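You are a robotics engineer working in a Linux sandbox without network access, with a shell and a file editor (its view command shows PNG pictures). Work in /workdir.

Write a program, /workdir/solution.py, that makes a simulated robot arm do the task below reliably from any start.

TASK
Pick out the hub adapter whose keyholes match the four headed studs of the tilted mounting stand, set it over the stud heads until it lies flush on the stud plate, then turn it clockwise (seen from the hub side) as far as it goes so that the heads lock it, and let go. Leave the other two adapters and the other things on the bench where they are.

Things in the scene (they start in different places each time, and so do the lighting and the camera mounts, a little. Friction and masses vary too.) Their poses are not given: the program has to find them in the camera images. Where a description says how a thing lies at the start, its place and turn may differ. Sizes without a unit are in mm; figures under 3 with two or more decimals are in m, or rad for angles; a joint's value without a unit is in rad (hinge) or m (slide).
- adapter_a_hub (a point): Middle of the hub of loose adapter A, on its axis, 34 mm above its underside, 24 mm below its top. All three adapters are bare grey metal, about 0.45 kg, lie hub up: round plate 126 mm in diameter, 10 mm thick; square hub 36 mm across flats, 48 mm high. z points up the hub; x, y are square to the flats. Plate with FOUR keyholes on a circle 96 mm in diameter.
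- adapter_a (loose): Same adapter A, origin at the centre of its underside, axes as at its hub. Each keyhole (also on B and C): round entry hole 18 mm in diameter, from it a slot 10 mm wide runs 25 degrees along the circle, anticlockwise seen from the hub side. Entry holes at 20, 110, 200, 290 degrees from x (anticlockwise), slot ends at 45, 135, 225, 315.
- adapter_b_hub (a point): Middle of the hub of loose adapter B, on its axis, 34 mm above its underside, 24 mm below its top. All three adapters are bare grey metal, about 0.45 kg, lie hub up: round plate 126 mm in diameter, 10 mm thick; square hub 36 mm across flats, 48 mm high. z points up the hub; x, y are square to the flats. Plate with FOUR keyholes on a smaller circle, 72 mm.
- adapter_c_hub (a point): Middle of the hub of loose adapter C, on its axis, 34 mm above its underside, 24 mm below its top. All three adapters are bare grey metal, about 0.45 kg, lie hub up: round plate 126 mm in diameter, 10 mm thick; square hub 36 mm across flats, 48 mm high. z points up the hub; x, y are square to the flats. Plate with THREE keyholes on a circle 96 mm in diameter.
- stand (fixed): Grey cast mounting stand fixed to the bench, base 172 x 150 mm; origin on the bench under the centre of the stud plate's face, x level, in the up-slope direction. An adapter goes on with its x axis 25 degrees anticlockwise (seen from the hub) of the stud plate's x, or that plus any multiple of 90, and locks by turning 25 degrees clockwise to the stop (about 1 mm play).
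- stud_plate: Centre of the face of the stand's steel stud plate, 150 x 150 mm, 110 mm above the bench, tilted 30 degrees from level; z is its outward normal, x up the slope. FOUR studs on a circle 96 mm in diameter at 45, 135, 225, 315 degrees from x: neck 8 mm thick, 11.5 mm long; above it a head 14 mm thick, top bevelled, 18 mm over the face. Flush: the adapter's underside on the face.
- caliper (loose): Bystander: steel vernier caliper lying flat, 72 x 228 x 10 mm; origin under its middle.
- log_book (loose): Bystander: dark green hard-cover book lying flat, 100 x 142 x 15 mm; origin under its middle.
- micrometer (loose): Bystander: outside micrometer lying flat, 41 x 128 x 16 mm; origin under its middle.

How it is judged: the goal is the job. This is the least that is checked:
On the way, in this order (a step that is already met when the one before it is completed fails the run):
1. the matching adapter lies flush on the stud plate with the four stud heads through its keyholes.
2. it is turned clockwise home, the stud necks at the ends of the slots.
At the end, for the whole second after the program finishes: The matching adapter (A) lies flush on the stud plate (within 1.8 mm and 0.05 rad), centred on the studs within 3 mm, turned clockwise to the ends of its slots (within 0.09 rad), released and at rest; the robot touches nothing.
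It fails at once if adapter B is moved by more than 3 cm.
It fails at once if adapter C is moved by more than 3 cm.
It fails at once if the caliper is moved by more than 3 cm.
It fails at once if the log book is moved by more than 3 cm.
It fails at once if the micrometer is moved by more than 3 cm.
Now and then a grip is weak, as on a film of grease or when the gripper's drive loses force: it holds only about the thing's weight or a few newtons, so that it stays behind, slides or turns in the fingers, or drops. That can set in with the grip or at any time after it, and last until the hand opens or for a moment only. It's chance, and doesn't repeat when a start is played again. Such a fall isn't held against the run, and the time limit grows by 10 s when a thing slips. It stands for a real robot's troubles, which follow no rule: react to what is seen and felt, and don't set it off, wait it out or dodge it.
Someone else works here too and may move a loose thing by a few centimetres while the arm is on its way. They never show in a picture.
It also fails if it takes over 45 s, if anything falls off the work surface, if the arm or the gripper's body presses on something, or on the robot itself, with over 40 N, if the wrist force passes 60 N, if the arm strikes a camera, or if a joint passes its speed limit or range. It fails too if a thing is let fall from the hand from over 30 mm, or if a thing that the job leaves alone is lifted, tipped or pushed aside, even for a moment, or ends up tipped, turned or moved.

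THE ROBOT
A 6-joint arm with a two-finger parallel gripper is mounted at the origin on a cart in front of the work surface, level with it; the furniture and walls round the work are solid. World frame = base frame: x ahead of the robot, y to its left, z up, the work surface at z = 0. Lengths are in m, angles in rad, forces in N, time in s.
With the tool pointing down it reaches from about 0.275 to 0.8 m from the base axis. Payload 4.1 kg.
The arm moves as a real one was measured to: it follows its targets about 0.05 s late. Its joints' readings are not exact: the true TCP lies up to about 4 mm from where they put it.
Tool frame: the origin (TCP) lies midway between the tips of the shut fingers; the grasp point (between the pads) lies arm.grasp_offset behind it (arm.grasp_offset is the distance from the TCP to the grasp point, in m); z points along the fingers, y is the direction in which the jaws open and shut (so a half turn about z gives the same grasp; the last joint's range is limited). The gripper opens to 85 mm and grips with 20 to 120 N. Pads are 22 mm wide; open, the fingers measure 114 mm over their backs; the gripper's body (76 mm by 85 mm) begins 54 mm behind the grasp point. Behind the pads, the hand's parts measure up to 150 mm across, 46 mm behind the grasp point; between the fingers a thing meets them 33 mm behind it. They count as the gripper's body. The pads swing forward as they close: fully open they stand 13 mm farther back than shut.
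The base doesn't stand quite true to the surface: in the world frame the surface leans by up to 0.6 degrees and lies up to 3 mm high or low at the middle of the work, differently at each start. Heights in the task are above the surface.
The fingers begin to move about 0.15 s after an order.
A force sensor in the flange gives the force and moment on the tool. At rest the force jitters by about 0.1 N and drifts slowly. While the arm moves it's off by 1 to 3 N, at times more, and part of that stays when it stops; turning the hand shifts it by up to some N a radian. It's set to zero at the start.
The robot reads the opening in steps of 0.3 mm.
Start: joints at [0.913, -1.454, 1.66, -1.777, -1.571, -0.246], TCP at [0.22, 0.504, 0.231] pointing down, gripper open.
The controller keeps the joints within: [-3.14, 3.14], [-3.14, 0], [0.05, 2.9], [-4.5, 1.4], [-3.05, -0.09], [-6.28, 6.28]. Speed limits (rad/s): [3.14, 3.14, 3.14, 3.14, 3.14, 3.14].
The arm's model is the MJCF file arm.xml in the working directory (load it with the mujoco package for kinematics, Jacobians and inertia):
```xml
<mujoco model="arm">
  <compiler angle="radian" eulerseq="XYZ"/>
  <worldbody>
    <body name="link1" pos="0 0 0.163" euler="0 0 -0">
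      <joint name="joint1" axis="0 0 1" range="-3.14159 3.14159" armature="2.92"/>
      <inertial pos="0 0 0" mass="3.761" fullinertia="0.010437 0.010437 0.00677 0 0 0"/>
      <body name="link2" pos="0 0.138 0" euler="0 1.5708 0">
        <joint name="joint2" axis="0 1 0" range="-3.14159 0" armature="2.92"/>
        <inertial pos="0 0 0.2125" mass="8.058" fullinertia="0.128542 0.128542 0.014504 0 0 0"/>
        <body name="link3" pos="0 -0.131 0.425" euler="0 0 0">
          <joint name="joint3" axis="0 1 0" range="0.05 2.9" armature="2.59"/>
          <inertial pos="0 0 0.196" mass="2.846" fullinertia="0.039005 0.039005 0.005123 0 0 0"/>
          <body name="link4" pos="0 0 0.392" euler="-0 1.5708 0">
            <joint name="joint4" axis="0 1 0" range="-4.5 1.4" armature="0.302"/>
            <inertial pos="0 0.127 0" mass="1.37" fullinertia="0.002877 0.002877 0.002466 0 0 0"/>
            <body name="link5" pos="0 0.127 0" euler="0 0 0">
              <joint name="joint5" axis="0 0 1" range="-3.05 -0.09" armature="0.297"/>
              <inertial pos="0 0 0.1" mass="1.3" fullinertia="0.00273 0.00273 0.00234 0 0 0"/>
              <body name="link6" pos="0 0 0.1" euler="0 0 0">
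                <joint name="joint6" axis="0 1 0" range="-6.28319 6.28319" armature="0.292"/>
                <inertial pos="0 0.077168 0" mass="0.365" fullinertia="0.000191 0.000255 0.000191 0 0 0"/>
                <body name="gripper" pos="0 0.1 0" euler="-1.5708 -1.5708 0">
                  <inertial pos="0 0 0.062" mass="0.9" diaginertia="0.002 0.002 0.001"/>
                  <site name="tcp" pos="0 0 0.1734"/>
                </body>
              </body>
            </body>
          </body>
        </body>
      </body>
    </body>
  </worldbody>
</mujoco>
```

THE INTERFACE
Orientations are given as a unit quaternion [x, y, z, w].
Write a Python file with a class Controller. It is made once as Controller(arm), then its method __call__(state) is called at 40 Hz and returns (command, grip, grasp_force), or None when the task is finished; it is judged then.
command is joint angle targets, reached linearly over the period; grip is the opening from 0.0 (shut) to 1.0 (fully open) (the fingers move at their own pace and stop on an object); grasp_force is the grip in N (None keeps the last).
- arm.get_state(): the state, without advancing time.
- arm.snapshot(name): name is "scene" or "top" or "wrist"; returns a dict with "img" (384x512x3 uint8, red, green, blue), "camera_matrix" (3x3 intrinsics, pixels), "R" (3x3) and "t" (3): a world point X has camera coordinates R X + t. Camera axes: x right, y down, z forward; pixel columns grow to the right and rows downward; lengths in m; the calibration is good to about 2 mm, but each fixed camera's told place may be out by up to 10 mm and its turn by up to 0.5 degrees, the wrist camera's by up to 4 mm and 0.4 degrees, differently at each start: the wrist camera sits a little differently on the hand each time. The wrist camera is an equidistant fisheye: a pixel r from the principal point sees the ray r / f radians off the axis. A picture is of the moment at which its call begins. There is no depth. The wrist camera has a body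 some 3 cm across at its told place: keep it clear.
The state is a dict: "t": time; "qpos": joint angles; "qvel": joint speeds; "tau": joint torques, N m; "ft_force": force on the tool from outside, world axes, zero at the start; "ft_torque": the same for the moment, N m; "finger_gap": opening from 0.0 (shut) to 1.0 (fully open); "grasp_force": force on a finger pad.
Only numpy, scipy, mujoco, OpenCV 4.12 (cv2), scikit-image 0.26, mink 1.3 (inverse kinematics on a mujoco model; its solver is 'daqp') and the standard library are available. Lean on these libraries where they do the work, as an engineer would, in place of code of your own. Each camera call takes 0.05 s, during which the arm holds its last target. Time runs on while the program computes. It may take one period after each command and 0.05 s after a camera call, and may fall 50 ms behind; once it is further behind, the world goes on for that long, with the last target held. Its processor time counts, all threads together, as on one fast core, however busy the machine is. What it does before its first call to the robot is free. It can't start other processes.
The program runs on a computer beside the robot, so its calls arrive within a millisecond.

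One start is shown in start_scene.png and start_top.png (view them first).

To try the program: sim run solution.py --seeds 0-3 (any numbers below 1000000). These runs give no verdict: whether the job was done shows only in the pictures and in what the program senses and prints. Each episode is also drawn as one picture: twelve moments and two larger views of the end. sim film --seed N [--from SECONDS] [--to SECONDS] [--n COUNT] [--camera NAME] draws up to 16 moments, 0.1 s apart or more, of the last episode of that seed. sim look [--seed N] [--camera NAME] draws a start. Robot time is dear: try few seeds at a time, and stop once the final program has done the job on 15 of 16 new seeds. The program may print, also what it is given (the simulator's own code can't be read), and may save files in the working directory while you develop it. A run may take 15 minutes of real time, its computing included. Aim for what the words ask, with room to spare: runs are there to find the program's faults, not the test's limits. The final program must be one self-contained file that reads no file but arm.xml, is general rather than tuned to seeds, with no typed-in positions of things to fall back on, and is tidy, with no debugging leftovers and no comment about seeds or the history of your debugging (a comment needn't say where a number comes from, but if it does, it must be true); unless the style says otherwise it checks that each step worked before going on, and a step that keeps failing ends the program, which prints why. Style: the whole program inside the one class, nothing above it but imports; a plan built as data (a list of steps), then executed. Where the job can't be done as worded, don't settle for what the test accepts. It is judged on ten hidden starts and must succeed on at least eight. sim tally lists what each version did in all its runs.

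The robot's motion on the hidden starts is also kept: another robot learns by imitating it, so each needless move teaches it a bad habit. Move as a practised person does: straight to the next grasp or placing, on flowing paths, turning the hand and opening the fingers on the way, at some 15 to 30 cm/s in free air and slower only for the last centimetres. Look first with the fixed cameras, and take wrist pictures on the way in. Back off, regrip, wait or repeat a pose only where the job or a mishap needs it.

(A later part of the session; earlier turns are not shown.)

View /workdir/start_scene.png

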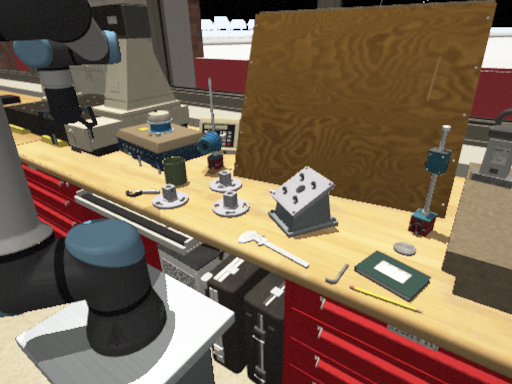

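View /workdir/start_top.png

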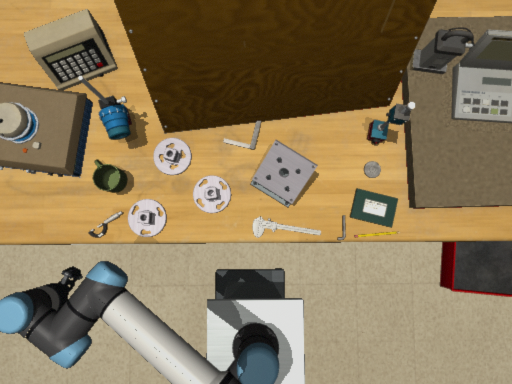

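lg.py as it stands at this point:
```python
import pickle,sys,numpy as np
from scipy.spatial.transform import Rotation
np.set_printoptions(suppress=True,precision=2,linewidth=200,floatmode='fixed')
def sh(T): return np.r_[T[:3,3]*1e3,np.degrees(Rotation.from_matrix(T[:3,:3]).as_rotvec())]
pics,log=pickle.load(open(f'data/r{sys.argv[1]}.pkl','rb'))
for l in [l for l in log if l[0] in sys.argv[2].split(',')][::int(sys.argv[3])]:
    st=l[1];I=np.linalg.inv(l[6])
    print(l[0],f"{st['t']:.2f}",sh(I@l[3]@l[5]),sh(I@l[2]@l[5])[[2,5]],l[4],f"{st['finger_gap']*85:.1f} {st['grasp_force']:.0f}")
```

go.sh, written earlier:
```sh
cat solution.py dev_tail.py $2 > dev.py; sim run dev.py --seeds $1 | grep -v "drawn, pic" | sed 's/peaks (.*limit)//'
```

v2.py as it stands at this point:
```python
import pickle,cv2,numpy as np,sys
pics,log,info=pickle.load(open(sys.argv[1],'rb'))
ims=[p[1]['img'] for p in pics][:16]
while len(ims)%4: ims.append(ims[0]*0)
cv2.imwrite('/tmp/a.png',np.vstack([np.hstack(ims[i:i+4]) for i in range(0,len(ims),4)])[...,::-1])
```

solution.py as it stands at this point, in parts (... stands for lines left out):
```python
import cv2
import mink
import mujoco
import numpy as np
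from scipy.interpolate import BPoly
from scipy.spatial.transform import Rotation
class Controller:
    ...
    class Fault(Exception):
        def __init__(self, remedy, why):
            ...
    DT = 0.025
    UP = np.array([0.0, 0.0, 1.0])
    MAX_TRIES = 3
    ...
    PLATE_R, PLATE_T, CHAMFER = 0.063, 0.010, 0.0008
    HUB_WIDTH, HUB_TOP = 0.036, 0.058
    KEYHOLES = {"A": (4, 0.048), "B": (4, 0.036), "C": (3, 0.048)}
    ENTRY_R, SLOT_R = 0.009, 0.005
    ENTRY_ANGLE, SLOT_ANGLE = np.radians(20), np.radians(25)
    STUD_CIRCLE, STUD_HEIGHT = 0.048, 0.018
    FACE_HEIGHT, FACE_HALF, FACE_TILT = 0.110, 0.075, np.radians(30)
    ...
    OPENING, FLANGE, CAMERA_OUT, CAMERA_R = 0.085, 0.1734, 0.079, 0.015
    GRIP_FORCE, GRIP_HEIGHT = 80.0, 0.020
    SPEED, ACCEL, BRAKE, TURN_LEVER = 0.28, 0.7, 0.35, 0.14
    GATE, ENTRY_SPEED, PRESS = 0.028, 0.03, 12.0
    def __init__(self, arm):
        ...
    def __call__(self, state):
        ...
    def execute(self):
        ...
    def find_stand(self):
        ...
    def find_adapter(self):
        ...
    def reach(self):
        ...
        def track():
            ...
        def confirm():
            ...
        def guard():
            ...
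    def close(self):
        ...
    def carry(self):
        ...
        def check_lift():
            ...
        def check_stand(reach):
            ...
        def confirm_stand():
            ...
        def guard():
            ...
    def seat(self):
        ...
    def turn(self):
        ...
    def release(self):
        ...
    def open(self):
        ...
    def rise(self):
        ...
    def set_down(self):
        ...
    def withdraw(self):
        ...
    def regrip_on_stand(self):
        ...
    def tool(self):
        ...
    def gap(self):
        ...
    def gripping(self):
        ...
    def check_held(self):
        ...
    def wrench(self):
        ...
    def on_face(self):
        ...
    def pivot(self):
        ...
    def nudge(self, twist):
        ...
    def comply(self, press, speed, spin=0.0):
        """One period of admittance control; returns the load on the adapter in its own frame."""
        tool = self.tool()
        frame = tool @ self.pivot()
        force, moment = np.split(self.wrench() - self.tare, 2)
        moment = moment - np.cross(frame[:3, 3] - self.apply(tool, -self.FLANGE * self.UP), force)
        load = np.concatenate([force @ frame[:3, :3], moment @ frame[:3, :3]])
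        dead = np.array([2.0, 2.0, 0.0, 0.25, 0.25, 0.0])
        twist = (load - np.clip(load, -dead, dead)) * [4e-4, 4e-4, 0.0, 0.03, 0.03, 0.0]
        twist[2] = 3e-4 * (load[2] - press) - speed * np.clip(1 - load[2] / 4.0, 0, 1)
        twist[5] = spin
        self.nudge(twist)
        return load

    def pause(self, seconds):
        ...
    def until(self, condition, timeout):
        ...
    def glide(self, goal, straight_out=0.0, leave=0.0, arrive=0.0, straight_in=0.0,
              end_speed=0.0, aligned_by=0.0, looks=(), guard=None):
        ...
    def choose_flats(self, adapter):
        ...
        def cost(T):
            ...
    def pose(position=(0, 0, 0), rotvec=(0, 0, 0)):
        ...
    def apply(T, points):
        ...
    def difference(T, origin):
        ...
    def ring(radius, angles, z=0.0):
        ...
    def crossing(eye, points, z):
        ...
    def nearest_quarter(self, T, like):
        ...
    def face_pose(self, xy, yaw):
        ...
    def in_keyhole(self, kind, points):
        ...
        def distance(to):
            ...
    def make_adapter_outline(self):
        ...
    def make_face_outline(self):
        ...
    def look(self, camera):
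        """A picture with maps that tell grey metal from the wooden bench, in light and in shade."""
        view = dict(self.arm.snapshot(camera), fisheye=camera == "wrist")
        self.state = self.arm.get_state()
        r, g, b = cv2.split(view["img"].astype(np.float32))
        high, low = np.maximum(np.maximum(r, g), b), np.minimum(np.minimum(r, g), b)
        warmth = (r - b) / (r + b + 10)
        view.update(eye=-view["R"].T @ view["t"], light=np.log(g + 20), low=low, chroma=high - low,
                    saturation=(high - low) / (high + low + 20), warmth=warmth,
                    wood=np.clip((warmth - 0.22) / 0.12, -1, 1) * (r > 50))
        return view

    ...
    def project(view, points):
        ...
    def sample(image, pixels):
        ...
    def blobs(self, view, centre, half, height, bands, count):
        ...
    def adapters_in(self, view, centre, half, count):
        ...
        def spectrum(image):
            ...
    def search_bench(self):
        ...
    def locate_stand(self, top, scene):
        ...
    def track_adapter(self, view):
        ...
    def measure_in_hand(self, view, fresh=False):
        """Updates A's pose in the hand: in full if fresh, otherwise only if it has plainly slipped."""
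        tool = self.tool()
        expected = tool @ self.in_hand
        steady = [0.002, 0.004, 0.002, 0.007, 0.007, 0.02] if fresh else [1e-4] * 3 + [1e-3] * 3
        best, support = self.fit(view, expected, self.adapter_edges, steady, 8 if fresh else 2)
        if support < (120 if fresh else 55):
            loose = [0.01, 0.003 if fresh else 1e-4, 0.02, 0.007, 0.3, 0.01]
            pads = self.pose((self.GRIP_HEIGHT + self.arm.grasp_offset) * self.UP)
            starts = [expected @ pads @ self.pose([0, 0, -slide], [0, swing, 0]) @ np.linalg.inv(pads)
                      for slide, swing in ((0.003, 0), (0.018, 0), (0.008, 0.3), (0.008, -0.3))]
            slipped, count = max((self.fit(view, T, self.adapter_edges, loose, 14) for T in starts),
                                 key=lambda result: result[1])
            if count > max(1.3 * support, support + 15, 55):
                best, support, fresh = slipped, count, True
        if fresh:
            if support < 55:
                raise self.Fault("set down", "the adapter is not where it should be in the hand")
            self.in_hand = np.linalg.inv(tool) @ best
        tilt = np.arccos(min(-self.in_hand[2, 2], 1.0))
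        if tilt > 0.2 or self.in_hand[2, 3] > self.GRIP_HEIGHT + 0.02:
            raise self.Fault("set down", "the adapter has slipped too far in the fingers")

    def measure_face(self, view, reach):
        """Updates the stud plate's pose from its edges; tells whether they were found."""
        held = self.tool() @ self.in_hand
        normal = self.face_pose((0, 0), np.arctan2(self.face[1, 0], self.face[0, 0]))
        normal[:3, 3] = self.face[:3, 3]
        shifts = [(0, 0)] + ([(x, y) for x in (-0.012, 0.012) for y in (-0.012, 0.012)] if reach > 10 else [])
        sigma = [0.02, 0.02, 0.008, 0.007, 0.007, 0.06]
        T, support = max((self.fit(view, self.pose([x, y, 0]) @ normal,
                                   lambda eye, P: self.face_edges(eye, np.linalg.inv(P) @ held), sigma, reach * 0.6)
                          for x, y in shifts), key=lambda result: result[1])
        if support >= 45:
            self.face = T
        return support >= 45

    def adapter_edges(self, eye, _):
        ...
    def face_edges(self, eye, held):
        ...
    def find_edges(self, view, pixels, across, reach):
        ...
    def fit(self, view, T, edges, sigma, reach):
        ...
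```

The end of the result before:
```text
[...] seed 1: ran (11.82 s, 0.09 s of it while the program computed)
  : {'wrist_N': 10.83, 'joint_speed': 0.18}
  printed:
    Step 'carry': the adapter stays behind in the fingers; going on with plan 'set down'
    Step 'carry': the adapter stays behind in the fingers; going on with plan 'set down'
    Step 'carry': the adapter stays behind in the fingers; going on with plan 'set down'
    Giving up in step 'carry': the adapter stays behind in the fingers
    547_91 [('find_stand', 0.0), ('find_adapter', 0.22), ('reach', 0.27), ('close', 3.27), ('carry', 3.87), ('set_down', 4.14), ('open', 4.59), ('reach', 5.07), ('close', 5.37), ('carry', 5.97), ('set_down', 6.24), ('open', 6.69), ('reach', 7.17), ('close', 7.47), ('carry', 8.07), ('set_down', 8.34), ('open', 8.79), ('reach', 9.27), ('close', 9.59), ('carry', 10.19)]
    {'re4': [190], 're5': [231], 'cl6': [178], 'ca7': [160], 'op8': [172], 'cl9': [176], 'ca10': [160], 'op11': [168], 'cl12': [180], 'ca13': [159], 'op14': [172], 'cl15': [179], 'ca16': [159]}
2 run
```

```bash
cd /workdir; python - <<'E'
s=open('solution.py').read()
s=s.replace('''        view = dict(self.arm.snapshot(camera), fisheye=camera == "wrist")
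        self.state = self.arm.get_state()
''','''        self.state = self.arm.get_state()
        view = dict(self.arm.snapshot(camera), fisheye=camera == "wrist", tool=self.tool())
''')
s=s.replace('''        tool = self.tool()
        expected =''','''        tool = view["tool"]
        expected =''').replace("held = self.tool() @ self.in_hand",'held = view["tool"] @ self.in_hand')
open('solution.py','w').write(s)
E
bash go.sh 0-1; python lg.py 478_241 seat,turn,release 2
```

```text
seed 0: ran (11.06 s, 0.06 s of it while the program computed)
  : {'wrist_N': 9.49, 'joint_speed': 0.24}
  printed:
    The adapter is locked on the stand.
    478_241 [('find_stand', 0.0), ('find_adapter', 0.18), ('reach', 0.18), ('close', 2.71), ('carry', 3.31), ('seat', 5.71), ('turn', 6.81), ('release', 8.58)]
    {'re4': [222], 're5': [231], 'cl6': [180], 'ca7': [152], 'ca8': [55, 108, 108, 108, 108, 77], 'ca9': [27, 30, 40, 30, 36, 92]}
    seat end [-0.18  0.14 -0.31  0.02  0.01 25.01] peak [ 2.4   0.7  12.96  0.12  0.25  0.02]
    turn end [-0.66  0.08 -0.21  0.23  0.01 -0.98] peak [ 2.2   3.25 11.68  0.44  0.34  0.78]
seed 1: ran (15.02 s, 0.07 s of it while the program computed)
  : {'wrist_N': 13.67, 'joint_speed': 0.23}
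  printed:
    Step 'carry': the adapter has slipped out of the fingers; going on with plan 'search'
    The adapter is locked on the stand.
    547_91 [('find_stand', 0.0), ('find_adapter', 0.19), ('reach', 0.19), ('close', 3.24), ('carry', 3.84), ('rise', 4.29), ('find_adapter', 5.54), ('reach', 5.59), ('close', 6.89), ('carry', 7.49), ('seat', 9.72), ('turn', 10.79), ('release', 12.54)]
    {'re4': [189], 're5': [231], 'cl6': [177], 'ca7': [159], 're10': [249], 're11': [238], 'cl12': [178], 'ca13': [161], 'ca14': [90, 59, 35, 9, 58, 58], 'ca15': [26, 26, 26, 23, 19, 75]}
    seat end [ 0.09 -0.16 -0.27 -0.04 -0.01 25.  ] peak [ 1.38  3.68 20.75  0.41  0.36  0.07]
    turn end [ 1.26  1.09 -0.11 -0.15 -0.09 -0.89] peak [ 3.54  6.01 14.97  0.52  0.37  0.74]
2 run
seat 5.71 [-0.65 -0.12 28.32  0.06  0.08 25.03] [27.25 25.00] [0.00 0.00 0.00 0.00 0.00 0.00] 35.0 81
seat 5.76 [-0.67 -0.16 27.17  0.01  0.10 25.03] [25.75 25.00] [0.00 0.00 0.00 0.00 0.00 0.00] 35.0 81
seat 5.81 [-0.61 -0.11 25.84 -0.01  0.09 25.03] [24.25 25.00] [0.00 0.00 0.00 0.00 0.00 0.00] 35.0 81
seat 5.86 [-0.62 -0.10 24.36 -0.01  0.09 25.03] [22.66 25.00] [ 0.05  0.00 -0.02 -0.00  0.01  0.00] 35.0 81
seat 5.91 [-0.62 -0.12 22.81 -0.01  0.09 25.03] [21.01 25.00] [ 0.09 -0.29 -0.01  0.04  0.02  0.00] 35.0 81
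seat 5.96 [-0.64 -0.13 21.14 -0.01  0.10 25.03] [19.33 25.00] [-0.03 -0.14 -0.14  0.01  0.00  0.00] 35.0 81
seat 6.01 [-0.62 -0.13 19.49 -0.01  0.09 25.03] [17.74 25.00] [-0.18  0.15  0.12 -0.03 -0.03 -0.00] 35.0 81
seat 6.06 [-0.63 -0.13 17.87 -0.01  0.09 25.03] [16.06 25.00] [-0.09  0.03 -0.01 -0.01 -0.01 -0.00] 35.0 81
seat 6.11 [-0.61 -0.13 16.23 -0.01  0.09 25.03] [14.39 25.00] [-0.16 -0.08  0.08  0.01 -0.02  0.00] 35.0 81
seat 6.16 [-0.62 -0.13 14.55 -0.01  0.09 25.03] [12.73 25.00] [-0.26 -0.10  0.12  0.02 -0.04  0.01] 35.0 81
seat 6.21 [-0.62 -0.13 12.89 -0.01  0.09 25.03] [11.09 25.00] [-0.02 -0.52 -0.22  0.09 -0.02 -0.00] 35.0 81
seat 6.26 [-0.63 -0.14 11.24 -0.01  0.09 25.03] [ 9.40 25.00] [-0.27 -0.46 -0.10  0.07 -0.05 -0.00] 35.0 81
seat 6.31 [-0.62 -0.13  9.58 -0.01  0.09 25.03] [ 7.72 25.00] [-0.47 -0.39 -0.04  0.07 -0.08  0.01] 35.0 81
seat 6.36 [-0.62 -0.14  7.90 -0.01  0.09 25.03] [ 6.06 25.00] [-0.00 -0.22 -0.13  0.03  0.00  0.00] 35.0 81
seat 6.41 [-0.63 -0.13  6.23 -0.01  0.09 25.03] [ 4.38 25.00] [-0.06 -0.24 -0.04  0.04 -0.01 -0.01] 35.0 81
seat 6.46 [-0.63 -0.14  4.55 -0.01  0.09 25.03] [ 3.16 25.00] [-0.23 -0.30 -0.15  0.06 -0.04  0.00] 35.0 81
seat 6.51 [-0.64 -0.16  3.12 -0.01  0.10 25.02] [ 2.37 25.00] [-0.55 -0.70 -0.38  0.12 -0.09  0.00] 35.0 81
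seat 6.56 [-0.68 -0.17  2.18 -0.02  0.10 25.03] [ 1.59 25.00] [-0.40 -0.68 -0.36  0.12 -0.07 -0.00] 35.0 81
seat 6.61 [-0.64 -0.16  1.42 -0.01  0.10 25.03] [ 0.81 25.00] [-0.25 -0.05 -0.14 -0.00 -0.03 -0.00] 35.0 81
seat 6.66 [-0.64 -0.15  0.66 -0.01  0.09 25.03] [ 0.06 25.00] [ 0.04  0.12  0.15 -0.02  0.00 -0.00] 35.0 81
seat 6.71 [-0.63 -0.14 -0.08 -0.01  0.09 25.03] [-0.38 25.00] [-2.40 -0.42  4.47 -0.00 -0.05  0.02] 35.0 82
seat 6.76 [-0.27  0.09 -0.32  0.02  0.02 25.02] [-0.37 25.00] [-2.04 -0.39 12.53  0.10 -0.23  0.02] 35.0 83
turn 6.81 [-0.16  0.15 -0.29  0.02  0.01 25.01] [-0.39 24.91] [-1.74 -0.52  9.67  0.09 -0.22  0.00] 35.0 83
turn 6.86 [-0.16  0.16 -0.28  0.02  0.00 24.95] [-0.38 24.46] [-1.23 -0.00  8.46  0.13 -0.30  0.03] 35.0 83
turn 6.91 [-0.18  0.22 -0.27  0.03  0.00 24.62] [-0.39 23.66] [-0.57  1.01  7.68  0.16 -0.34  0.05] 35.0 83
turn 6.96 [-0.20  0.26 -0.28  0.04 -0.00 23.93] [-0.40 22.49] [-0.38  0.67  7.43  0.22 -0.31  0.05] 35.0 83
turn 7.01 [-0.22  0.27 -0.28  0.04 -0.01 22.89] [-0.42 20.99] [-0.05  0.56  7.41  0.25 -0.26  0.04] 35.0 83
turn 7.06 [-0.23  0.27 -0.29  0.05 -0.01 21.50] [-0.43 19.41] [-0.15  0.68  7.85  0.25 -0.27  0.06] 35.0 83
turn 7.11 [-0.24  0.28 -0.29  0.05 -0.01 19.95] [-0.44 17.84] [-0.39  0.83  8.21  0.23 -0.32  0.05] 35.0 83
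turn 7.16 [-0.24  0.28 -0.29  0.05 -0.02 18.38] [-0.44 16.26] [ 0.35  0.92  8.55  0.20 -0.19  0.05] 35.0 82
turn 7.21 [-0.26  0.27 -0.29  0.05 -0.02 16.80] [-0.44 14.69] [-0.17  0.49  7.89  0.30 -0.28  0.06] 35.0 82
turn 7.26 [-0.28  0.26 -0.29  0.05 -0.02 15.23] [-0.45 13.11] [-0.22  0.40  7.75  0.30 -0.28  0.04] 35.0 82
turn 7.31 [-0.28  0.26 -0.29  0.06 -0.02 13.65] [-0.46 11.54] [ 0.32  0.24  7.72  0.33 -0.19  0.04] 35.0 82
turn 7.36 [-0.30  0.26 -0.29  0.06 -0.02 12.07] [-0.47  9.96] [ 0.40  0.11  8.10  0.36 -0.17  0.05] 35.0 82
turn 7.41 [-0.30  0.26 -0.29  0.07 -0.02 10.50] [-0.47  8.38] [ 0.15 -0.12  8.36  0.39 -0.24  0.05] 35.0 82
turn 7.46 [-0.31  0.26 -0.28  0.08 -0.02  8.93] [-0.48  6.99] [ 0.23  0.00  8.26  0.35 -0.24  0.04] 35.0 82
turn 7.51 [-0.32  0.25 -0.28  0.09 -0.02  7.47] [-0.48  5.81] [ 0.13  0.10  8.25  0.34 -0.27  0.04] 35.0 82
turn 7.56 [-0.32  0.25 -0.28  0.10 -0.02  6.22] [-0.48  4.84] [ 0.64  0.04  8.16  0.33 -0.18  0.05] 35.0 82
turn 7.61 [-0.32  0.24 -0.28  0.11 -0.03  5.18] [-0.49  4.02] [ 0.52 -0.22  8.02  0.36 -0.21  0.04] 35.0 82
turn 7.66 [-0.33  0.24 -0.29  0.11 -0.02  4.31] [-0.49  3.34] [ 0.64 -0.24  8.19  0.38 -0.18  0.04] 35.0 82
turn 7.71 [-0.32  0.24 -0.28  0.13 -0.03  3.59] [-0.50  2.78] [ 0.56 -0.32  8.27  0.38 -0.22  0.04] 35.0 82
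turn 7.76 [-0.33  0.23 -0.28  0.14 -0.02  2.98] [-0.50  2.31] [ 0.76 -0.19  8.27  0.34 -0.20  0.03] 35.0 82
turn 7.81 [-0.32  0.23 -0.28  0.15 -0.03  2.48] [-0.50  1.92] [ 0.96 -0.29  7.98  0.34 -0.19  0.05] 35.0 82
turn 7.86 [-0.32  0.23 -0.28  0.15 -0.03  2.07] [-0.50  1.60] [ 1.34 -0.44  8.42  0.37 -0.11  0.03] 35.0 82
turn 7.91 [-0.31  0.22 -0.28  0.16 -0.03  1.72] [-0.50  1.33] [ 1.12 -0.39  8.43  0.35 -0.18  0.04] 35.0 82
turn 7.96 [-0.32  0.22 -0.28  0.17 -0.03  1.43] [-0.50  1.10] [ 1.13 -0.74  8.33  0.39 -0.17  0.05] 35.0 82
turn 8.01 [-0.31  0.22 -0.28  0.18 -0.03  1.19] [-0.51  0.90] [ 1.29 -0.76  8.49  0.39 -0.15  0.06] 35.0 82
turn 8.06 [-0.31  0.21 -0.28  0.19 -0.03  0.98] [-0.51  0.70] [ 1.25 -0.39  8.23  0.31 -0.17  0.05] 35.0 82
turn 8.11 [-0.31  0.21 -0.28  0.20 -0.03  0.78] [-0.51  0.50] [ 1.43 -0.38  8.31  0.30 -0.14  0.04] 35.0 82
turn 8.16 [-0.30  0.21 -0.28  0.21 -0.03  0.58] [-0.51  0.30] [ 1.37 -0.63  8.46  0.34 -0.16  0.05] 35.0 82
turn 8.21 [-0.29  0.21 -0.27  0.21 -0.03  0.38] [-0.51  0.10] [ 1.42 -0.71  8.85  0.34 -0.16  0.05] 35.0 82
turn 8.26 [-0.30  0.21 -0.27  0.22 -0.03  0.18] [-0.50 -0.10] [ 1.77 -0.55  8.46  0.31 -0.10  0.04] 35.0 82
turn 8.31 [-0.29  0.20 -0.26  0.23 -0.03 -0.02] [-0.50 -0.30] [ 1.51 -1.09  8.79  0.39 -0.14  0.06] 35.0 82
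turn 8.36 [-0.33  0.17 -0.28  0.23 -0.02 -0.22] [-0.48 -0.50] [ 0.54 -2.36 10.39  0.30 -0.04  0.16] 35.0 83
turn 8.41 [-0.41  0.11 -0.27  0.23 -0.02 -0.41] [-0.43 -0.70] [-0.63 -2.97 11.41  0.23 -0.05  0.23] 35.0 83
turn 8.46 [-0.51  0.08 -0.26  0.22 -0.00 -0.60] [-0.39 -0.90] [-1.45 -2.84 11.68  0.16 -0.01  0.29] 35.0 83
turn 8.51 [-0.61  0.08 -0.23  0.23  0.01 -0.80] [-0.34 -1.10] [-2.20 -2.05 11.25  0.17 -0.01  0.38] 35.0 83
turn 8.56 [-0.66  0.08 -0.21  0.23  0.01 -0.98] [-0.32 -1.30] [-0.63 -1.88  9.53  0.22 -0.03  0.78] 35.0 83
release 8.61 [-0.67  0.07 -0.19  0.22  0.01 -1.16] [-0.18 -1.40] [ 0.12 -2.18  8.30  0.32 -0.08  1.23] 35.0 83
release 8.66 [-0.69  0.08 -0.15  0.22  0.02 -1.28] [-0.11 -1.40] [ 1.85 -0.95  3.76  0.44 -0.23  1.54] 35.0 82
release 8.71 [-0.70  0.08 -0.14  0.23  0.03 -1.30] [-0.08 -1.40] [ 2.76 -0.15  2.31  0.45 -0.21  1.58] 35.0 82
release 8.76 [-0.65 -0.01 -0.16  0.24  0.02 -1.33] [-0.04 -1.40] [ 3.16 -2.26  3.56  0.29 -0.03 -0.03] 37.5 0
release 8.81 [-0.43 -0.09 -0.07  0.24 -0.00 -1.39] [ 0.43 -1.40] [ 3.50 -1.92  3.91  0.29 -0.02 -0.01] 44.3 0
release 8.86 [-0.46 -0.11  0.22  0.24  0.01 -1.40] [ 2.62 -1.40] [ 3.50 -1.92  3.91  0.29 -0.02 -0.01] 51.7 0
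release 8.91 [-0.52 -0.22  1.69  0.23  0.02 -1.40] [ 6.55 -1.40] [ 3.50 -1.92  3.91  0.29 -0.02 -0.01] 59.1 0
release 8.96 [-0.57 -0.29  4.91  0.22  0.04 -1.40] [12.24 -1.40] [ 3.50 -1.92  3.91  0.29 -0.02 -0.01] 63.5 0
release 9.01 [-0.57 -0.33  9.96  0.21  0.04 -1.40] [19.68 -1.40] [ 3.50 -1.92  3.91  0.29 -0.02 -0.01] 63.8 0
release 9.06 [-0.55 -0.37 16.79  0.21  0.04 -1.40] [28.77 -1.40] [ 3.50 -1.92  3.91  0.29 -0.02 -0.01] 63.8 0
release 9.11 [-0.51 -0.39 25.31  0.21  0.04 -1.40] [37.54 -1.40] [ 3.50 -1.92  3.91  0.29 -0.02 -0.01] 63.8 0
release 9.16 [-0.31 -0.33 34.44  0.23  0.01 -1.40] [45.30 -1.40] [ 3.50 -1.92  3.91  0.29 -0.02 -0.01] 63.8 0
release 9.21 [-0.13 -0.27 42.78  0.26 -0.02 -1.41] [51.66 -1.40] [ 3.50 -1.92  3.91  0.29 -0.02 -0.01] 63.8 0
release 9.26 [-0.03 -0.25 49.77  0.27 -0.03 -1.41] [56.80 -1.40] [ 3.50 -1.92  3.91  0.29 -0.02 -0.01] 63.8 0
release 9.31 [ 0.01 -0.26 55.38  0.27 -0.04 -1.41] [60.97 -1.40] [ 3.50 -1.92  3.91  0.29 -0.02 -0.01] 63.8 0
release 9.36 [ 0.00 -0.29 59.87  0.27 -0.04 -1.41] [64.35 -1.40] [ 3.50 -1.92  3.91  0.29 -0.02 -0.01] 63.8 0
release 9.41 [-0.01 -0.32 63.48  0.27 -0.03 -1.41] [67.08 -1.40] [ 3.50 -1.92  3.91  0.29 -0.02 -0.01] 63.8 0
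release 9.46 [-0.03 -0.35 66.39  0.27 -0.03 -1.41] [69.30 -1.40] [ 3.50 -1.92  3.91  0.29 -0.02 -0.01] 63.8 0
release 9.51 [-0.05 -0.37 68.73  0.26 -0.03 -1.41] [71.09 -1.40] [ 3.50 -1.92  3.91  0.29 -0.02 -0.01] 63.8 0
release 9.56 [-0.06 -0.39 70.64  0.26 -0.02 -1.41] [72.55 -1.40] [ 3.50 -1.92  3.91  0.29 -0.02 -0.01] 63.8 0
release 9.61 [-0.07 -0.40 72.18  0.26 -0.02 -1.40] [73.72 -1.40] [ 3.50 -1.92  3.91  0.29 -0.02 -0.01] 63.8 0
release 9.66 [-0.08 -0.42 73.42  0.26 -0.02 -1.40] [74.68 -1.40] [ 3.50 -1.92  3.91  0.29 -0.02 -0.01] 63.8 0
release 9.71 [-0.08 -0.42 74.43  0.26 -0.02 -1.40] [74.99 -1.40] [ 3.50 -1.92  3.91  0.29 -0.02 -0.01] 63.8 0
```

```bash
cd /workdir; python lg.py 547_91 seat,turn 2 | sed -n 14,62p; python - <<'E'
import pickle,cv2,numpy as np
ims=[]
for k in('478_241','547_91'):
    pics,log=pickle.load(open(f'data/r{k}.pkl','rb'))
    ims+= [cv2.resize(p[1]['img'][20:330,100:420],None,fx=2,fy=2) for p in pics[-3:]]
cv2.imwrite('/tmp/a.png',np.vstack([np.hstack(ims[:3]),np.hstack(ims[3:])])[...,::-1])
for l in log:
    if 3.6<l[1]['t']<4.4: print(l[0],round(l[1]['t'],2),(l[3][:3,3]*1e3).round(1),l[1]['ft_force'].round(1),round(l[1]['finger_gap']*85,1),round(l[1]['grasp_force']))
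E
sim tally; ls -t pics | head -2
```

View /tmp/a.png

```text
seat 10.37 [-0.51  0.10  7.86  0.04  0.07 24.98] [ 5.89 25.00] [ 0.16  0.11 -0.14 -0.01  0.01  0.00] 35.0 82
seat 10.42 [-0.50  0.10  6.17  0.04  0.07 24.98] [ 4.21 25.00] [ 0.10  0.47 -0.32 -0.06 -0.00 -0.01] 35.0 82
seat 10.47 [-0.51  0.11  4.49  0.04  0.07 24.98] [ 3.03 25.00] [ 0.33  0.33 -0.31 -0.05  0.04  0.00] 35.0 82
seat 10.52 [-0.57  0.12  3.05  0.05  0.08 24.98] [ 2.24 25.00] [ 0.28  0.11 -0.65 -0.00  0.06  0.00] 35.0 82
seat 10.57 [-0.58  0.12  2.14  0.05  0.08 24.98] [ 1.45 25.00] [-0.10  0.57 -0.52 -0.09 -0.02  0.00] 35.0 82
seat 10.62 [-0.54  0.12  1.40  0.04  0.07 24.98] [ 0.66 25.00] [ 0.44  0.47 -0.58 -0.07  0.06  0.00] 35.0 82
seat 10.67 [-0.50  0.10  0.66  0.04  0.06 24.98] [-0.12 25.00] [ 0.09  0.38 -0.06 -0.06  0.01 -0.00] 35.0 82
seat 10.72 [-0.49  0.10 -0.13  0.04  0.06 24.98] [-0.51 25.00] [-1.38  3.68 12.74 -0.27  0.09 -0.03] 35.0 84
seat 10.77 [ 0.09 -0.16 -0.27 -0.04 -0.01 25.00] [-0.40 25.00] [-1.27  2.38 17.83 -0.32  0.29 -0.07] 35.0 85
turn 10.82 [ 0.14 -0.19 -0.22 -0.06 -0.01 25.00] [-0.31 24.73] [-0.43  0.55 10.96 -0.41  0.17 -0.02] 35.0 84
turn 10.87 [ 0.13 -0.17 -0.17 -0.06 -0.00 24.82] [-0.34 24.10] [ 0.75 -0.36  6.37 -0.35 -0.04  0.04] 35.0 83
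turn 10.92 [ 0.17 -0.11 -0.18 -0.07 -0.01 24.31] [-0.36 23.12] [ 1.34  0.05  6.94 -0.36  0.00  0.04] 35.0 83
turn 10.97 [ 0.26 -0.07 -0.19 -0.07 -0.02 23.45] [-0.37 21.78] [ 1.51  0.13  7.86 -0.36 -0.02  0.06] 35.0 83
turn 11.02 [ 0.35 -0.06 -0.19 -0.09 -0.02 22.23] [-0.39 20.20] [ 1.31  0.09  7.76 -0.35 -0.05  0.05] 35.0 83
turn 11.07 [ 0.44 -0.02 -0.19 -0.09 -0.03 20.73] [-0.39 18.63] [ 1.05  0.16  8.20 -0.38 -0.12  0.05] 35.0 83
turn 11.12 [ 0.54  0.00 -0.19 -0.10 -0.03 19.16] [-0.40 17.05] [ 1.16  0.07  7.83 -0.35 -0.11  0.05] 35.0 83
turn 11.17 [ 0.64  0.02 -0.19 -0.11 -0.04 17.58] [-0.41 15.47] [ 1.32 -0.17  8.09 -0.31 -0.10  0.05] 35.0 83
turn 11.22 [ 0.73  0.05 -0.20 -0.12 -0.04 16.01] [-0.41 13.90] [ 1.11  0.31  8.44 -0.40 -0.14  0.03] 35.0 83
turn 11.27 [ 0.82  0.07 -0.20 -0.13 -0.04 14.43] [-0.41 12.32] [ 0.71  0.54  8.11 -0.39 -0.17  0.03] 35.0 83
turn 11.32 [ 0.89  0.12 -0.20 -0.14 -0.04 12.86] [-0.40 10.75] [ 0.46  2.04  9.76 -0.52 -0.11  0.04] 35.0 83
turn 11.37 [ 0.96  0.16 -0.20 -0.15 -0.05 11.28] [-0.38  9.17] [ 0.63  1.57  9.25 -0.39 -0.07  0.06] 35.0 83
turn 11.42 [ 1.03  0.18 -0.19 -0.16 -0.05  9.71] [-0.39  7.66] [ 0.19  1.19  7.96 -0.38 -0.22  0.04] 35.0 83
turn 11.47 [ 1.12  0.20 -0.20 -0.17 -0.05  8.17] [-0.40  6.38] [ 0.68  0.82  7.53 -0.36 -0.20  0.03] 35.0 83
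turn 11.52 [ 1.20  0.20 -0.21 -0.18 -0.05  6.82] [-0.40  5.30] [-0.09  1.17  9.14 -0.31 -0.20  0.05] 35.0 83
turn 11.57 [ 1.25  0.23 -0.20 -0.18 -0.06  5.68] [-0.38  4.41] [-0.97  1.78  9.44 -0.34 -0.29  0.06] 35.0 83
turn 11.62 [ 1.30  0.25 -0.19 -0.19 -0.06  4.72] [-0.36  3.67] [-1.37  1.63  9.22 -0.32 -0.37  0.06] 35.0 83
turn 11.67 [ 1.32  0.26 -0.19 -0.19 -0.06  3.93] [-0.36  3.05] [-1.01  1.07  8.48 -0.22 -0.33  0.05] 35.0 83
turn 11.72 [ 1.36  0.27 -0.19 -0.19 -0.07  3.27] [-0.36  2.54] [-0.66  1.22  8.55 -0.25 -0.29  0.03] 35.0 83
turn 11.77 [ 1.39  0.28 -0.19 -0.19 -0.08  2.72] [-0.35  2.11] [-0.68  1.80  8.57 -0.34 -0.30  0.05] 35.0 83
turn 11.82 [ 1.41  0.28 -0.19 -0.20 -0.08  2.26] [-0.35  1.75] [-0.84  1.46  8.37 -0.30 -0.33  0.03] 35.0 83
turn 11.87 [ 1.42  0.27 -0.20 -0.20 -0.08  1.88] [-0.35  1.46] [-0.79  1.29  8.43 -0.29 -0.34  0.03] 35.0 83
turn 11.92 [ 1.45  0.27 -0.19 -0.20 -0.09  1.57] [-0.35  1.21] [-0.82  1.49  8.30 -0.32 -0.36  0.04] 35.0 83
turn 11.97 [ 1.46  0.26 -0.20 -0.21 -0.10  1.30] [-0.36  1.00] [-0.30  1.17  8.06 -0.27 -0.26  0.03] 35.0 83
turn 12.02 [ 1.48  0.27 -0.20 -0.21 -0.10  1.08] [-0.36  0.80] [-0.33  1.52  8.31 -0.29 -0.26  0.04] 35.0 83
turn 12.07 [ 1.51  0.30 -0.19 -0.21 -0.11  0.88] [-0.36  0.60] [-0.36  1.65  8.62 -0.20 -0.28  0.07] 35.0 83
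turn 12.12 [ 1.52  0.33 -0.19 -0.20 -0.11  0.68] [-0.35  0.40] [-0.53  2.44  8.89 -0.24 -0.30  0.08] 35.0 83
turn 12.17 [ 1.53  0.38 -0.19 -0.20 -0.11  0.49] [-0.34  0.20] [-1.33  3.05  9.66 -0.21 -0.28  0.15] 35.0 83
turn 12.22 [ 1.50  0.45 -0.19 -0.19 -0.11  0.29] [-0.30 -0.00] [-1.78  3.86 10.69 -0.23 -0.17  0.23] 35.0 83
turn 12.27 [ 1.46  0.53 -0.18 -0.19 -0.10  0.09] [-0.26 -0.20] [-2.80  4.32 11.01 -0.18 -0.20  0.30] 35.0 83
turn 12.32 [ 1.40  0.64 -0.17 -0.18 -0.10 -0.11] [-0.22 -0.40] [-3.09  4.62 11.24 -0.11 -0.13  0.33] 35.0 84
turn 12.37 [ 1.35  0.75 -0.15 -0.17 -0.09 -0.30] [-0.18 -0.60] [-3.54  5.01 10.93 -0.05 -0.15  0.33] 35.0 84
turn 12.42 [ 1.30  0.87 -0.14 -0.16 -0.09 -0.50] [-0.15 -0.80] [-3.20  5.23 10.92  0.04 -0.09  0.37] 35.0 84
turn 12.47 [ 1.27  1.00 -0.12 -0.15 -0.09 -0.70] [-0.12 -1.00] [-2.72  6.01 10.10  0.00 -0.14  0.41] 35.0 83
turn 12.52 [ 1.26  1.09 -0.11 -0.15 -0.09 -0.89] [-0.11 -1.20] [-2.44  5.11  8.53 -0.04 -0.19  0.74] 35.0 83
close 3.62 [552.5  77.5  21. ] [-0.1  0.2  0.1] 55.0 0
close 3.64 [552.5  77.5  21. ] [0.1 0.2 0.1] 51.5 0
close 3.67 [552.5  77.5  21. ] [-0.2  0.2  0.2] 47.6 0
close 3.69 [552.5  77.5  21. ] [-0.1 -0.1  0.2] 43.8 0
close 3.72 [552.6  77.5  21. ] [0.6 1.  1.9] 40.0 1
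close 3.74 [552.7  77.5  21.1] [ 1.1 -0.7  1.3] 35.9 1
close 3.77 [552.9  77.5  21.4] [ 1.3  1.6 -1.6] 35.0 82
close 3.79 [552.8  77.5  21.3] [0.  0.2 3.9] 35.0 83
close 3.82 [552.8  77.5  21.3] [0.1 0.2 3.9] 35.0 83
carry 3.84 [552.8  77.5  21.3] [-0.2  0.1  4.2] 35.0 83
carry 3.87 [552.8  77.5  21.3] [1.1 0.4 1.3] 35.0 83
carry 3.89 [552.6  77.5  21.4] [ 0.5  0.1 -3.9] 35.0 83
carry 3.92 [552.4  77.5  21.7] [-0.5  0.5 -5.6] 35.0 82
carry 3.94 [552.1  77.6  22.5] [-0.4  0.1 -6. ] 35.0 82
carry 3.97 [552.   77.6  23.8] [-0.2  0.2 -6.1] 35.0 82
carry 3.99 [552.   77.6  25.5] [-0.8  0.  -5.6] 35.0 82
carry 4.02 [551.9  77.6  27.8] [-0.5  0.3 -5.7] 35.3 58
carry 4.04 [551.9  77.6  30.6] [-0.2  0.6 -5.2] 35.3 49
carry 4.07 [552.   77.6  33.8] [ 0.3  0.8 -4.7] 35.3 46
carry 4.14 [552.7  77.5  41. ] [ 1.9  0.4 -4.4] 35.3 40
carry 4.17 [552.2  77.5  42.9] [-0.6  0.6 -7. ] 35.3 36
carry 4.19 [551.8  77.2  46.4] [-0.7  0.3 -5.4] 35.3 29
carry 4.22 [551.6  76.6  51.1] [ 0.2  0.5 -3.5] 35.3 20
carry 4.24 [551.5  75.7  56.7] [ 1.8 -0.6 -3.1] 34.8 16
carry 4.27 [551.3  74.3  62.7] [ 0.8  0.4 -0.7] 31.5 0
rise 4.29 [550.7  72.5  68.9] [ 1.2  1.3 -0.2] 27.4 0
rise 4.32 [549.9  70.3  74.9] [-1.9 -2.8  4. ] 23.5 0
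rise 4.34 [549.8  68.8  79. ] [-1.1 -1.8  5.4] 19.4 0
rise 4.37 [549.7  68.2  80.7] [-0.3 -1.   2.9] 15.3 0
rise 4.39 [549.5  68.1  81. ] [-0.6 -0.3  0.6] 11.5 0
version 1, cap.py: 8 runs, on seeds 0-7; peak wrist force 0 N, highest fall 0 mm, largest shift of a thing to be left alone 0 mm
version 2, ex.py: 4 runs, on seeds 0-3; peak wrist force 8 N, highest fall 0 mm, largest shift of a thing to be left alone 0 mm
version 3, dev.py: 2 runs, on seeds 0-1; peak wrist force 11 N, highest fall 1 mm, largest shift of a thing to be left alone 2 mm
version 4, dev.py: 2 runs, on seeds 0-1; peak wrist force 14 N, highest fall 0 mm, largest shift of a thing to be left alone 1 mm
The program as it stands hasn't run.
film_16_1.png
film_16_0.png
```

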